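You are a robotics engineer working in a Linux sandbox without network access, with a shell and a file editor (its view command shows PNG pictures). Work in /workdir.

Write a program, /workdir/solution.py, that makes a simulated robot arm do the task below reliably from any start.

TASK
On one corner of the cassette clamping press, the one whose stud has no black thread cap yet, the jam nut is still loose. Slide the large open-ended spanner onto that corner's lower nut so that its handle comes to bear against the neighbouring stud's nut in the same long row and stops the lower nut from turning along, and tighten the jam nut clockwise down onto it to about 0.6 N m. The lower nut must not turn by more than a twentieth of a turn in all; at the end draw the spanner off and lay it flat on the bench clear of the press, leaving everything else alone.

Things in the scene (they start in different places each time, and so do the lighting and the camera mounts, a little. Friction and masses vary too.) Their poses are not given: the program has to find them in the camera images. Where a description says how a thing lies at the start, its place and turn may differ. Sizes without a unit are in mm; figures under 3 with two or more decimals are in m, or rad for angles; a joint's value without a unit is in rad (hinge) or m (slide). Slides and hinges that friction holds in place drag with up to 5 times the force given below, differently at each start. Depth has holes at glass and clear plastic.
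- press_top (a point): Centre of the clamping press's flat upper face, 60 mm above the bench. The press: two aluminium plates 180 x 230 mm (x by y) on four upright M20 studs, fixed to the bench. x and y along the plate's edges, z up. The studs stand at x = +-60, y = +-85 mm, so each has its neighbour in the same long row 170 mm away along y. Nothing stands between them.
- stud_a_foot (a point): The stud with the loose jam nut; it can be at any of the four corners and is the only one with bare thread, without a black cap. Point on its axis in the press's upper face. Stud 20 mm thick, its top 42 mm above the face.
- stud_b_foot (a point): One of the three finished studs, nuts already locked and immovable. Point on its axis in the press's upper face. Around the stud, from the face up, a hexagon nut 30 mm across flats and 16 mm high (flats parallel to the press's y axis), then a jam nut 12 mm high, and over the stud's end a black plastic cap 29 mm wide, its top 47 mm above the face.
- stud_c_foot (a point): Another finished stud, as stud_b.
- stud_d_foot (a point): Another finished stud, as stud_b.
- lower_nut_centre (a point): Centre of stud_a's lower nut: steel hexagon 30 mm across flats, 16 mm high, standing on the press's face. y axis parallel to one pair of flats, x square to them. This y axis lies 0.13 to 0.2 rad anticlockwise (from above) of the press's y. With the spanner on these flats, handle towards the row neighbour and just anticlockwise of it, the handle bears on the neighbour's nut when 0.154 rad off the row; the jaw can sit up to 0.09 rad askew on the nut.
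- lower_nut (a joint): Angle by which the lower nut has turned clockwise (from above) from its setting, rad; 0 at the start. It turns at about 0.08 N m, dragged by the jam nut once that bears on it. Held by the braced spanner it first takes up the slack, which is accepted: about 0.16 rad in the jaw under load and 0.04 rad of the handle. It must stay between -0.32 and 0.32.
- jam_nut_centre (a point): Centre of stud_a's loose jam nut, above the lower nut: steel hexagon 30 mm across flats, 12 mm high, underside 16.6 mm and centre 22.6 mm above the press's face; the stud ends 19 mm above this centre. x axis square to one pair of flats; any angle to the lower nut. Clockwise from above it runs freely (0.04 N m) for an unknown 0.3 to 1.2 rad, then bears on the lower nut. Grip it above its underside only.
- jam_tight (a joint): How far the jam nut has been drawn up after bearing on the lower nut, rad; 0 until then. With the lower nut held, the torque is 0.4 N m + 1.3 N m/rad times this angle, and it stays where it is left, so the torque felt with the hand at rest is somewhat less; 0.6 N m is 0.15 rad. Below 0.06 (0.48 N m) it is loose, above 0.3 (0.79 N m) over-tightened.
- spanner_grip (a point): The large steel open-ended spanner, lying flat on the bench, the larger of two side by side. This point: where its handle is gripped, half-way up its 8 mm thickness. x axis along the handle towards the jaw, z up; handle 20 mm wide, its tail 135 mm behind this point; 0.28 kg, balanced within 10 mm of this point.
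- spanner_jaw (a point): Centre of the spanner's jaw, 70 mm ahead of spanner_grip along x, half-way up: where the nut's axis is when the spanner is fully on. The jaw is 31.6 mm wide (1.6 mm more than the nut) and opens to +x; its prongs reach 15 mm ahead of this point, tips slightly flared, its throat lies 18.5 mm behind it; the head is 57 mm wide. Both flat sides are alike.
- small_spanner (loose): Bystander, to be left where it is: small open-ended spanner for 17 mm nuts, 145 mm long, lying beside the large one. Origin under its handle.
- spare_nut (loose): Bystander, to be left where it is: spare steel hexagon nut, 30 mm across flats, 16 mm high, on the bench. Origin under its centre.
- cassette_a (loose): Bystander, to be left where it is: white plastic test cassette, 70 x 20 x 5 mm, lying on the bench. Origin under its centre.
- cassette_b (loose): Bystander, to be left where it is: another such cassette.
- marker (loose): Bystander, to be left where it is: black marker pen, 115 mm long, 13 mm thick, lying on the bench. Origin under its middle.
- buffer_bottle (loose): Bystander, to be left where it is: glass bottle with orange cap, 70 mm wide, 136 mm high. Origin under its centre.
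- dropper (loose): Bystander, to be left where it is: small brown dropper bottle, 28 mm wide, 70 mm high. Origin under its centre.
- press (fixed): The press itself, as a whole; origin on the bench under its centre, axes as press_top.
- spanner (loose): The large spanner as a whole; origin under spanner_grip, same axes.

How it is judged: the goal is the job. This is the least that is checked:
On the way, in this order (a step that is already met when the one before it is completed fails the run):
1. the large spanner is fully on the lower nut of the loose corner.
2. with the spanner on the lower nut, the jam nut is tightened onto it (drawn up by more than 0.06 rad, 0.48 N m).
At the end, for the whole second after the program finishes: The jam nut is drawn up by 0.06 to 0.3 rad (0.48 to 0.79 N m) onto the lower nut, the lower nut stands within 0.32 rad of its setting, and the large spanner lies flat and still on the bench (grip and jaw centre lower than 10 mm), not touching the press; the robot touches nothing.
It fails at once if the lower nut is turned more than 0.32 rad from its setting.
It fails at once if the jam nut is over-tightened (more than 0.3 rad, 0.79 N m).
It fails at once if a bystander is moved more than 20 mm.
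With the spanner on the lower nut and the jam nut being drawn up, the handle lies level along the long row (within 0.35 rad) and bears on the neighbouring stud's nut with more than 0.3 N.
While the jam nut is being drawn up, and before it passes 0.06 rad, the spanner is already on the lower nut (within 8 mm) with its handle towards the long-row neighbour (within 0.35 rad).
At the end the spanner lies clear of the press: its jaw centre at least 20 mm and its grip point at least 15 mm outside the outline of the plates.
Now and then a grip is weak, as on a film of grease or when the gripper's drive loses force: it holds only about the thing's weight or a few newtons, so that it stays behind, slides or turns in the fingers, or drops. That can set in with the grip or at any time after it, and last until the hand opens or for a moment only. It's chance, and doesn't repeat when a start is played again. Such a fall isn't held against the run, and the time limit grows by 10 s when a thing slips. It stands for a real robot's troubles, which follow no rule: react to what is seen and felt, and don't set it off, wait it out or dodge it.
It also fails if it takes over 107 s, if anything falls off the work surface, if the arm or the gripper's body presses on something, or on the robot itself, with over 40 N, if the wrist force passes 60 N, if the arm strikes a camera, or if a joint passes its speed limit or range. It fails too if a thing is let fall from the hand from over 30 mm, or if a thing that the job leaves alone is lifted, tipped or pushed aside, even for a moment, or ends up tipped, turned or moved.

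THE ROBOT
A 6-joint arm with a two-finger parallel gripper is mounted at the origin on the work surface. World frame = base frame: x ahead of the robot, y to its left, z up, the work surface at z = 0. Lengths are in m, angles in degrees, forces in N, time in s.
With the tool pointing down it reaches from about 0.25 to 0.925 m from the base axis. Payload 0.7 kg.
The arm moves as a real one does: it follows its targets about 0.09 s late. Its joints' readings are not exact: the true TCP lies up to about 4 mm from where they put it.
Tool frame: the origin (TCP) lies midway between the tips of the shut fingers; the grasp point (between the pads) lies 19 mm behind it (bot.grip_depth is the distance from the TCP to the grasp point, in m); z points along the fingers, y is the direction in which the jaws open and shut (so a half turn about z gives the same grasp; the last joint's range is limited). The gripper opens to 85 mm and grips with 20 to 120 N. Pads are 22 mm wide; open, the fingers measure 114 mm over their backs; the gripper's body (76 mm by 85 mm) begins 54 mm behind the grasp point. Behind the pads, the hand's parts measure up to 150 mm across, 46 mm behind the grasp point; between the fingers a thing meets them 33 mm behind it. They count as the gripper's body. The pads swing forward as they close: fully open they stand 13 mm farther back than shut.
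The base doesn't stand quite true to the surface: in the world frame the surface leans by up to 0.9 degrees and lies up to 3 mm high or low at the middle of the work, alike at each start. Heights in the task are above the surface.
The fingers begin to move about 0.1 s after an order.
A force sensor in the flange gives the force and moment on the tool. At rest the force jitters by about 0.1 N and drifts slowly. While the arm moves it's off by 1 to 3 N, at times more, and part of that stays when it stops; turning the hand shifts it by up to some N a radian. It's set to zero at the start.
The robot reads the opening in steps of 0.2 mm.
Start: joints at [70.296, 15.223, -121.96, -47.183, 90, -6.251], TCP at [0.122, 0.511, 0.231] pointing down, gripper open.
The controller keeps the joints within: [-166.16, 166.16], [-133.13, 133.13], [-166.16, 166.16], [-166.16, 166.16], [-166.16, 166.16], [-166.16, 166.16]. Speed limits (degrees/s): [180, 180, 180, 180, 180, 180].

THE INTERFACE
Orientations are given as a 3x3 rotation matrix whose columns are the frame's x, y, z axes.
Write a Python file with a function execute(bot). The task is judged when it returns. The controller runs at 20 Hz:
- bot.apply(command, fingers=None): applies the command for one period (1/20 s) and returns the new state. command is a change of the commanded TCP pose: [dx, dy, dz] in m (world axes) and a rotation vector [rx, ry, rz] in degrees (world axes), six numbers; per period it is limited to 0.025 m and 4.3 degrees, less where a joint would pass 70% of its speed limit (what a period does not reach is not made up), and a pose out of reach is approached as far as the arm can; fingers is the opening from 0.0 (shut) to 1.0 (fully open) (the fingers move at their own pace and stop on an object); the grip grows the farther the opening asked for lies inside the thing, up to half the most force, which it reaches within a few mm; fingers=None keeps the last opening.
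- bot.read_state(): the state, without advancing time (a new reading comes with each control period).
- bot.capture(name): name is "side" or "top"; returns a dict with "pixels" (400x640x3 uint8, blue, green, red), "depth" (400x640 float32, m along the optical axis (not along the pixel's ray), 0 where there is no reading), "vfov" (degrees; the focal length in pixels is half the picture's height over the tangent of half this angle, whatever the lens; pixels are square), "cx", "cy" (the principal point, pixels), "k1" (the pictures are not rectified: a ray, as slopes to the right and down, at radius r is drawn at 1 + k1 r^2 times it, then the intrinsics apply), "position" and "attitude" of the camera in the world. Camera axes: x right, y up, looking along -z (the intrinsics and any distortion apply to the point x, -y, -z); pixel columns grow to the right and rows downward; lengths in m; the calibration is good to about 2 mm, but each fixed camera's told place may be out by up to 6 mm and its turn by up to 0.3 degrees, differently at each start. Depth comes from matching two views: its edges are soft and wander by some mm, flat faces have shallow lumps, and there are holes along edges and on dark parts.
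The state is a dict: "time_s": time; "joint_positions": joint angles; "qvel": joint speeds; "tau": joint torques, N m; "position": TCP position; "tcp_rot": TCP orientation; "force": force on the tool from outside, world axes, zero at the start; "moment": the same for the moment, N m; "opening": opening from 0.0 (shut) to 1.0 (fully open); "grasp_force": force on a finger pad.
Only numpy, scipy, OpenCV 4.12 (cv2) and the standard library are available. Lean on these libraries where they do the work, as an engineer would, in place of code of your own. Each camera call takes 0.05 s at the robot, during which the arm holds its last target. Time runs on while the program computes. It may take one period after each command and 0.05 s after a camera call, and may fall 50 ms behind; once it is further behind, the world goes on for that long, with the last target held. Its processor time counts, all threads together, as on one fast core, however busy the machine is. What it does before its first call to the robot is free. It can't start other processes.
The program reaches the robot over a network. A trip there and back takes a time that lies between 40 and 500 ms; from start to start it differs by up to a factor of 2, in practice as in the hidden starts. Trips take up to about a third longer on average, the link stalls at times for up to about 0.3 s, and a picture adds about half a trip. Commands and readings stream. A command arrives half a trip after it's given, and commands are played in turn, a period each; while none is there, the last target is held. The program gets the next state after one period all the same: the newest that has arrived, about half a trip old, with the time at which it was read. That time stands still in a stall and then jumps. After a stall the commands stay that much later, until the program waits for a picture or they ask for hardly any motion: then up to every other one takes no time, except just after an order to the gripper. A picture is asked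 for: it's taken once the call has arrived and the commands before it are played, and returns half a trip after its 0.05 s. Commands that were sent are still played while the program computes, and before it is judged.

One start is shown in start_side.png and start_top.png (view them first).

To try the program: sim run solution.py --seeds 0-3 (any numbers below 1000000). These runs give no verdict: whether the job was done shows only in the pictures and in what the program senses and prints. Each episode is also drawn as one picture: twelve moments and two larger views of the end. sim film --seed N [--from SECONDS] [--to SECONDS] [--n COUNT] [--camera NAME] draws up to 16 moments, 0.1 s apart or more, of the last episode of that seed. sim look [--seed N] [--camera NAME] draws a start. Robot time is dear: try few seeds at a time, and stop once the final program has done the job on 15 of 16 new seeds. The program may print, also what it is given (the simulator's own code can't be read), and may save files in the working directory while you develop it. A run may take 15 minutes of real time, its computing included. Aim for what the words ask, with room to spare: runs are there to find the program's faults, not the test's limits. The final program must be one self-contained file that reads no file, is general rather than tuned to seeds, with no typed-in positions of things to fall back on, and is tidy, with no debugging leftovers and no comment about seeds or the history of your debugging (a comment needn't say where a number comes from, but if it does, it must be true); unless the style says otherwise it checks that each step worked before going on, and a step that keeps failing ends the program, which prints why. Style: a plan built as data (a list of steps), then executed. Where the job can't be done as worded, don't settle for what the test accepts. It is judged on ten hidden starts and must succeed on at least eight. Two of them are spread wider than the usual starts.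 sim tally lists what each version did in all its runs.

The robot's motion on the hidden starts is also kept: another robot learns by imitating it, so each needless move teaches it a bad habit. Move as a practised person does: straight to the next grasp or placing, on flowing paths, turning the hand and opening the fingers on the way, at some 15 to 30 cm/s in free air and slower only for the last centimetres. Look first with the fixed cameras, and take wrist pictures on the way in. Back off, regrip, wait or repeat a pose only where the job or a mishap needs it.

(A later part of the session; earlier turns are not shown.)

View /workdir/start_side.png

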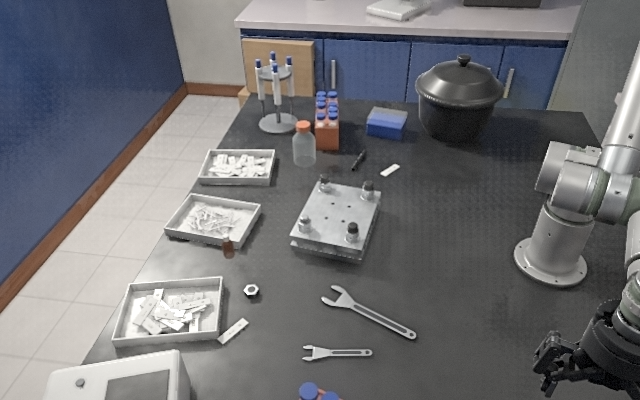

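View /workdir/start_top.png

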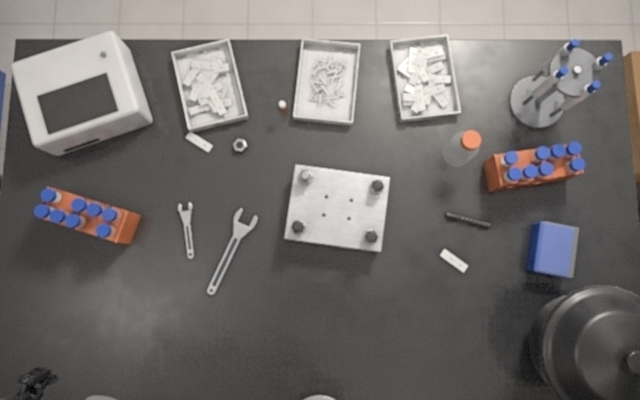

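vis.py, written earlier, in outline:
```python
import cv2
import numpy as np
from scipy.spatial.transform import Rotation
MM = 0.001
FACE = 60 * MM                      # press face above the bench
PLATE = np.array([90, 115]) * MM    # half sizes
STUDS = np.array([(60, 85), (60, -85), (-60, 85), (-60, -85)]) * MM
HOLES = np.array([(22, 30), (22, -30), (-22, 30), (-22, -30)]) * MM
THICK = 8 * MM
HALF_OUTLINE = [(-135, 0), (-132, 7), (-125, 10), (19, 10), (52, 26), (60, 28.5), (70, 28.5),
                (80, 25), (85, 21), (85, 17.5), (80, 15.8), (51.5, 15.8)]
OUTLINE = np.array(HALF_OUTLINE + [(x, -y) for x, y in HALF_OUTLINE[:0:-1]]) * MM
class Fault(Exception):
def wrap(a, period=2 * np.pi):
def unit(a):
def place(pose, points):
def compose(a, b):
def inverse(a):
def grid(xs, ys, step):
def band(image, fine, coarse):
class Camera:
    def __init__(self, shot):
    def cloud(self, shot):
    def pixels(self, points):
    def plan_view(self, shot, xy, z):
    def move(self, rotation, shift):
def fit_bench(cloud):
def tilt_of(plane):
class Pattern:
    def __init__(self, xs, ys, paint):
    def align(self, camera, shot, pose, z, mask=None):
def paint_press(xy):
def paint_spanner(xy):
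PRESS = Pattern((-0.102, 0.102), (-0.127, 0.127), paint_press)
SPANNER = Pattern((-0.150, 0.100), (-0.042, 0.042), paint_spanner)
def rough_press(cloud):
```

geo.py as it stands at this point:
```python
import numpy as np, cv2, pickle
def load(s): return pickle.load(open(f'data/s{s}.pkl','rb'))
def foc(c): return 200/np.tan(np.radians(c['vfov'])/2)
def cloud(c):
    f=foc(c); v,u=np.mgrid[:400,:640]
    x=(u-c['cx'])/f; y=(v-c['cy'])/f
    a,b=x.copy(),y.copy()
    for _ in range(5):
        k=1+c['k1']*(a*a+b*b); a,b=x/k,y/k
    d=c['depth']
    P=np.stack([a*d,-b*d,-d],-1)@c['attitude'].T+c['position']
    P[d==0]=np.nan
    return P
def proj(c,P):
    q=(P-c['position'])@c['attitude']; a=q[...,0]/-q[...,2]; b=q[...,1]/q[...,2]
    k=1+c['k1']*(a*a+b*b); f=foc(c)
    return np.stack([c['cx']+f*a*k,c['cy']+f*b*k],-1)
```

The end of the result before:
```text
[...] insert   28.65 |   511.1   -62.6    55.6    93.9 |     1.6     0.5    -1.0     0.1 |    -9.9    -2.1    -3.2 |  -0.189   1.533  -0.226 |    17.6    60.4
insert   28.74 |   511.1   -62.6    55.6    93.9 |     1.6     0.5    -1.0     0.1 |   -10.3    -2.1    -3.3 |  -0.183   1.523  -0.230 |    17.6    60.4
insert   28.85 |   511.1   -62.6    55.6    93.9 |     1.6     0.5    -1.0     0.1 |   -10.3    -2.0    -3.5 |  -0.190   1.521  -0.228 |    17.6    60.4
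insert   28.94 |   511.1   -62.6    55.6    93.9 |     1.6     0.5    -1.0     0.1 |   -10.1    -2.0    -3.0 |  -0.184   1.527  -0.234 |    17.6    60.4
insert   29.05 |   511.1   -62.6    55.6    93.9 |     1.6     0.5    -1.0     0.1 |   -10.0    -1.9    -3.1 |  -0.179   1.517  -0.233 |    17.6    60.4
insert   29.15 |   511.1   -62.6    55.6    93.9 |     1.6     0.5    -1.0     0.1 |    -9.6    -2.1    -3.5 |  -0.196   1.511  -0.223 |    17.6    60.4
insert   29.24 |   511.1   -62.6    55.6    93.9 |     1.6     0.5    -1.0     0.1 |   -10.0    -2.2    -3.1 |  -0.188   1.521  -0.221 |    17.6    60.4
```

```bash
cd /workdir; cat > an5.py <<'E'
from vis import *
import pickle
np.set_printoptions(precision=2,suppress=True,linewidth=200)
u=np.array([1e3,1e3,57.3]);rows=[]
for s in(0,1,4,8):
    d=pickle.load(open(f'data/r{s}.pkl','rb'));pl=d['pl'];T=tilt_of(pl);L=d['log']
    for tag in('touch','touch2'):
        l=[l for l in L if l[0]==tag];l=min(l,key=lambda l:l[3][2]);w=T@l[3][:3]
        print(s,tag,w*1e3,'above mean plane',(w[2]-(.8/57.3*(w[0]-.5)+.31/57.3*(w[1]-.1)-.003))*1e3)
    free=[l for l in L if l[0] in('','lift','carry')][:-40]
    F=np.array([l[4] for l in free]);M=np.array([l[5] for l in free]);Q=np.radians([l[8] for l in free])
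    print('F/q',np.linalg.lstsq(np.c_[Q[:,[0,5]],np.ones(len(Q))],np.c_[F,M*10],rcond=None)[0])
    c=Camera(d['sh']['top']);c.move(T.T,-T.T@[0,0,pl[2]])
    zt=min(l[3][2] for l in L if l[0]=='touch');r=[]
    for k in('grasp','hover','low','in'):
        sh,h=d[k];sh=sh['top'];g=np.r_[h[:2],h[3]+np.pi*np.round(((d['sp'][2] if k=='grasp' else d['hd'])-h[3])/np.pi)]
        z=h[2]-zt+.004
        xy=SPANNER.xy
        v=c.plan_view(sh,place(g,xy),z);r.append(cv2.resize(v,None,fx=1.9,fy=1.9))
        t=band(SPANNER.shade,1.8,4)[25:60,10:80];R=cv2.matchTemplate(band(v,.7,4)[13:72,:92],t,cv2.TM_CCOEFF_NORMED);_,sc,_,l=cv2.minMaxLoc(R)
        g2=compose(g,np.r_[(l[0]-10)*MM,(l[1]-12)*MM,0])
        for m in((xy[...,0]<-.06)&(abs(xy[...,1])<.016),(xy[...,0]<-.06)&(abs(xy[...,1])<.008),((xy[...,0]<-.06)&(abs(xy[...,1])<.016))|(xy[...,0]>.045)):
            p,sc=SPANNER.align(c,sh,g2,z,m);rel=compose(inverse(g),p);print('   ',k,rel*u,round(sc,2),'tail',place(rel,[-.1,0])*1e3,end='|')
        print()
    rows.append(np.hstack(r))
cv2.imwrite('pics/a.png',np.vstack(rows).clip(0,255).astype(np.uint8))
E
python3 an5.py
```

View /workdir/pics/a.png

```text
0 touch [509.53 315.08  -4.27] above mean plane -2.5701807530198097
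0 touch2 [603.56 -80.56  68.73] above mean plane 71.26585123921278
F/q [[-5.34  4.9   3.01  1.29  2.43  0.47]
 [-2.41 -7.14  0.2  -3.21  1.04 -0.72]
 [ 5.65 -5.9  -3.39 -1.82 -2.38 -0.64]]
    grasp [13.98 -4.47  0.18] 0.77 tail [-86.02  -4.78]|    grasp [12.05 -3.61  0.93] 0.77 tail [-87.94  -5.24]|    grasp [ 4.88 -5.06 -0.22] 0.58 tail [-95.12  -4.67]|
    hover [-6.88  6.02 -0.11] 0.91 tail [-106.88    6.21]|    hover [-6.79  6.23  0.02] 0.94 tail [-106.79    6.19]|    hover [-7.5   6.57  0.21] 0.63 tail [-107.5     6.19]|
    low [-6.94  6.1  -0.03] 0.92 tail [-106.94    6.16]|    low [-6.86  6.25  0.07] 0.94 tail [-106.86    6.12]|    low [-7.37  6.4   0.15] 0.64 tail [-107.37    6.14]|
    in [-6.77  5.96  0.06] 0.86 tail [-106.77    5.86]|    in [-6.67  5.63 -0.1 ] 0.94 tail [-106.67    5.81]|    in [-7.53  5.64 -0.13] 0.59 tail [-107.53    5.87]|
1 touch [420.54 350.09  -4.95] above mean plane -2.1916935833514466
1 touch2 [ 477.13 -114.65   57.57] above mean plane 62.04582077919917
F/q [[ 3.81 -0.88  3.68 -0.11  0.16  0.36]
 [-4.18  0.38 -0.55 -0.04  0.09 -0.29]
 [-5.7   1.34 -3.82  0.11  0.06 -0.28]]
    grasp [-1.  7.  0.] 0.0 tail [-101.    7.]|    grasp [-1.  7.  0.] 0.0 tail [-101.    7.]|    grasp [-0.27  7.05  0.1 ] 0.59 tail [-100.27    6.87]|
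    hover [10.08  1.6   0.49] 0.77 tail [-89.92   0.74]|    hover [10.15  0.19 -0.15] 0.82 tail [-89.85   0.45]|    hover [9.78 1.32 0.33] 0.59 tail [-90.22   0.73]|
    low [10.27  1.55  0.4 ] 0.78 tail [-89.73   0.85]|    low [10.36  0.23 -0.19] 0.84 tail [-89.64   0.57]|    low [9.77 1.44 0.35] 0.56 tail [-90.23   0.83]|
    in [9.7  0.65 0.14] 0.77 tail [-90.3    0.41]|    in [9.75 1.19 0.56] 0.93 tail [-90.25   0.21]|    in [9.67 2.17 1.05] 0.5 tail [-90.31   0.33]|
4 touch [593.6  175.55  -3.84] above mean plane -2.553163167930242
4 touch2 [513.01 -90.91  57.76] above mean plane 61.61596347043538
F/q [[ 2.75 -0.08  4.   -0.61 -0.91 -0.38]
 [-3.08  0.67 -0.88  0.4   0.95  0.26]
 [-3.48  0.61 -4.57  0.88  1.38  0.58]]
    grasp [-0.24  2.18 -0.35] 0.96 tail [-100.24    2.79]|    grasp [-0.14  1.9  -0.42] 0.99 tail [-100.14    2.64]|    grasp [-0.07  1.94 -0.49] 0.79 tail [-100.06    2.79]|
    hover [-1.41  2.18 -0.5 ] 0.91 tail [-101.4     3.05]|    hover [-1.35  1.91 -0.49] 0.97 tail [-101.35    2.76]|    hover [-1.84  2.99 -0.03] 0.64 tail [-101.84    3.04]|
    low [-1.39  1.67 -0.77] 0.88 tail [-101.38    3.02]|    low [-1.31  1.31 -0.79] 0.96 tail [-101.3     2.68]|    low [-2.05  2.9  -0.06] 0.6 tail [-102.05    3.01]|
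    in [-1.5   1.91 -0.8 ] 0.83 tail [-101.49    3.3 ]|    in [-1.4   1.22 -0.98] 0.93 tail [-101.39    2.93]|    in [-2.3   2.42 -0.51] 0.47 tail [-102.29    3.31]|
8 touch [386.82 248.57  -5.56] above mean plane -1.7803403796068755
8 touch2 [614.61 -50.76  59.19] above mean plane 61.40775842692785
F/q [[-0.33 -5.15  2.88 -0.01  0.52  0.21]
 [ 0.34  4.58 -0.4  -0.3  -0.07 -0.2 ]
 [-0.69  7.43 -3.    0.12 -0.38 -0.57]]
    grasp [ 13.01 -29.75 -12.17] 0.2 tail [-84.74  -8.66]|    grasp [12. -9.  0.] 0.0 tail [-88.  -9.]|    grasp [12. -9.  0.] 0.0 tail [-88.  -9.]|
    hover [-12.81  -1.39  -0.79] 0.94 tail [-112.8    -0.02]|    hover [-12.74  -1.17  -0.49] 0.98 tail [-112.74   -0.32]|    hover [-12.98  -0.63  -0.32] 0.81 tail [-112.97   -0.07]|
    low [-12.92  -1.52  -0.83] 0.93 tail [-112.91   -0.08]|    low [-12.81  -1.17  -0.47] 0.98 tail [-112.8    -0.35]|    low [-13.24  -0.78  -0.37] 0.79 tail [-113.24   -0.13]|
    in [-12.82  -1.94  -0.09] 0.91 tail [-112.82   -1.79]|    in [-12.78  -1.48   0.1 ] 0.97 tail [-112.78   -1.65]|    in [-13.11  -2.12  -0.2 ] 0.66 tail [-113.11   -1.77]|
```

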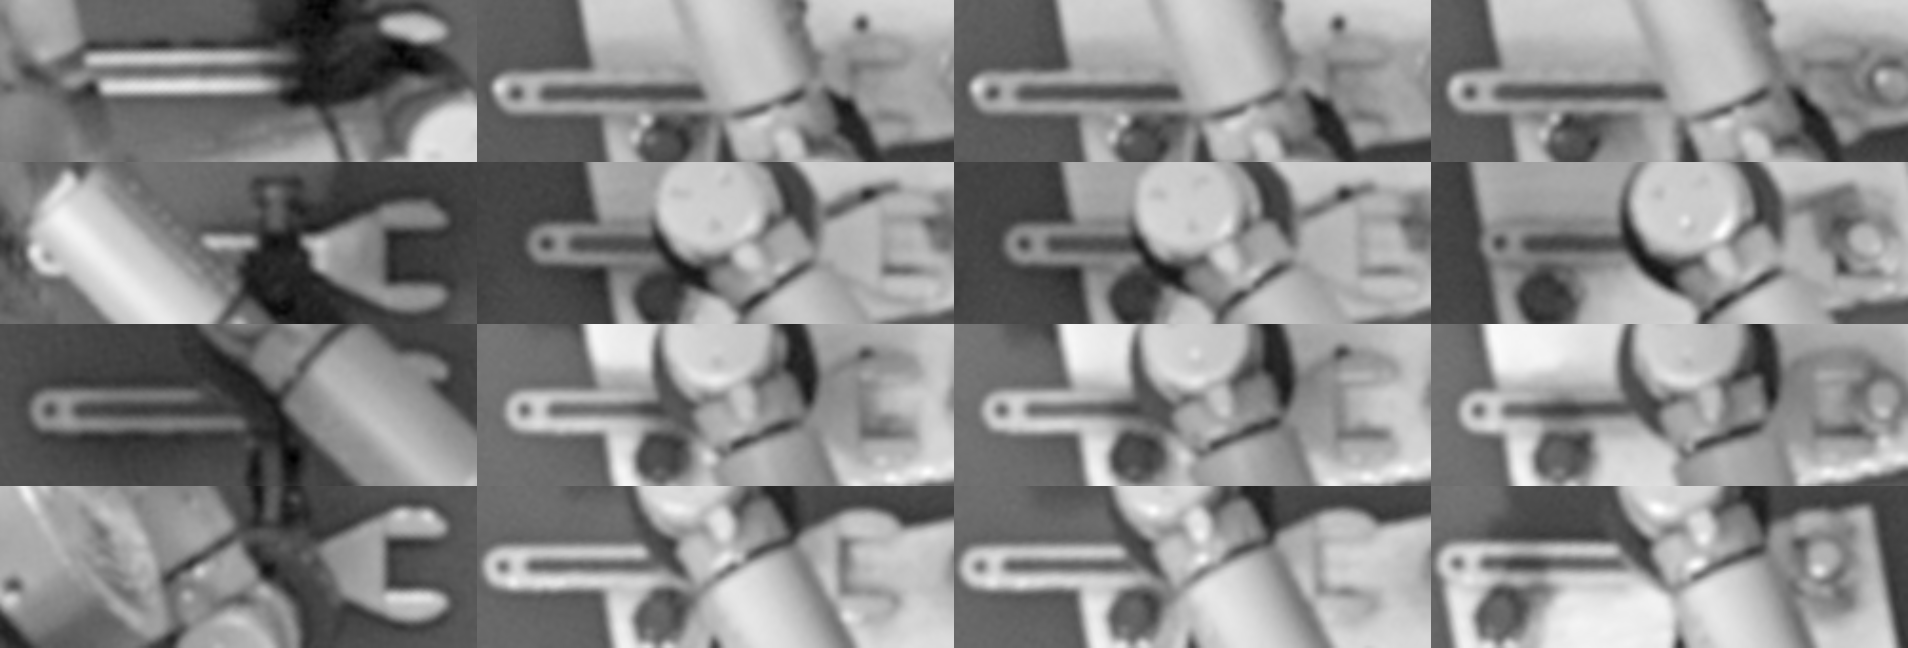

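```bash
cd /workdir; cat > an6.py <<'E'
from vis import *
from geo import load
np.set_printoptions(precision=1,suppress=True,linewidth=200);ims=[]
for s in range(20):
    sh=load(s)['top0'];c=Camera(sh);pl=fit_bench(c.cloud(sh));T=tilt_of(pl);c.move(T.T,-T.T@[0,0,pl[2]])
    P=c.cloud(sh);p,_=PRESS.align(c,sh,rough_press(P),FACE);sp,_=search_spanner(c,sh,THICK)
    A=STUDS[np.argmax([c.plan_view(sh,place(p,grid((-.006,.006),(-.006,.006),.002)+q),FACE+.044).mean() for q in STUDS])]
    hd=p[2]+np.sign(A[1])*np.pi/2+.19;g=np.r_[place(p,A)-unit(hd)*.105,hd]
    Q=P.reshape(-1,3);L=place(inverse(p),Q[:,:2]);out=(abs(L)>PLATE+.012).any(1)
    tall=Q[out&(Q[:,2]>.055)]
    d=np.linalg.norm(tall[:,:2]-place(g,[-.125,0]),axis=1)
    cap=Q[out&(Q[:,2]>.125)&(np.linalg.norm(L,axis=1)<.3)&(Q[:,2]<.15)]
    t2=Q[(Q[:,2]>.1)&out];d2=np.linalg.norm(t2[:,:2]-sp[:2],axis=1)
    print(s,A*1e3,'tail->tall',d.min().round(3),'cap rel',place(inverse(p),np.median(cap[:,:2],0))*1e3 if len(cap) else None,'grip->tall',d2.min().round(3),t2[d2<.22,2].max(initial=0).round(3))
    ims.append(cv2.resize(c.plan_view(sh,place(sp,grid((-.15,.1),(-.08,.08),MM)),.004),None,fx=1.5,fy=1.5))
cv2.imwrite('pics/a.png',np.vstack([np.hstack(ims[i*5:i*5+5]) for i in range(4)]).clip(0,255).astype(np.uint8))
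E
python3 an6.py
```

View /workdir/pics/a.png

```text
0 [ 60. -85.] tail->tall 0.132 cap rel [  98.8 -215.7] grip->tall 0.147 0.124
1 [-60.  85.] tail->tall 0.198 cap rel None grip->tall 0.131 0.122
2 [-60. -85.] tail->tall 0.315 cap rel [ 208.7 -207.5] grip->tall 0.264 0.0
3 [ 60. -85.] tail->tall 0.239 cap rel [ 106.2 -273.4] grip->tall 0.228 0.0
4 [-60.  85.] tail->tall 0.203 cap rel [ 165.7 -245.7] grip->tall 0.296 0.0
5 [-60.  85.] tail->tall 0.139 cap rel [ 110. -234.] grip->tall 0.214 0.12
6 [60. 85.] tail->tall 0.154 cap rel None grip->tall 0.212 0.121
7 [-60.  85.] tail->tall 0.213 cap rel None grip->tall 0.29 0.0
8 [60. 85.] tail->tall 0.179 cap rel None grip->tall 0.219 0.45
9 [ 60. -85.] tail->tall 0.139 cap rel [ 182.2 -207. ] grip->tall 0.203 0.121
10 [ 60. -85.] tail->tall 0.172 cap rel [ 158.8 -240.8] grip->tall 0.23 0.0
11 [-60. -85.] tail->tall 0.277 cap rel None grip->tall 0.204 0.122
12 [60. 85.] tail->tall 0.093 cap rel [ 165.1 -229.6] grip->tall 0.207 0.12
13 [-60.  85.] tail->tall 0.257 cap rel None grip->tall 0.175 0.44
14 [60. 85.] tail->tall 0.063 cap rel [  78.1 -219.8] grip->tall 0.175 0.121
15 [ 60. -85.] tail->tall 0.211 cap rel [ 137.9 -241.5] grip->tall 0.231 0.0
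16 [ 60. -85.] tail->tall 0.175 cap rel [ 149.4 -248.1] grip->tall 0.106 0.123
17 [-60.  85.] tail->tall 0.198 cap rel [ 226.6 -188. ] grip->tall 0.271 0.0
18 [-60. -85.] tail->tall 0.267 cap rel None grip->tall 0.152 0.126
19 [-60.  85.] tail->tall 0.185 cap rel [ 166.4 -226.8] grip->tall 0.213 0.121
```

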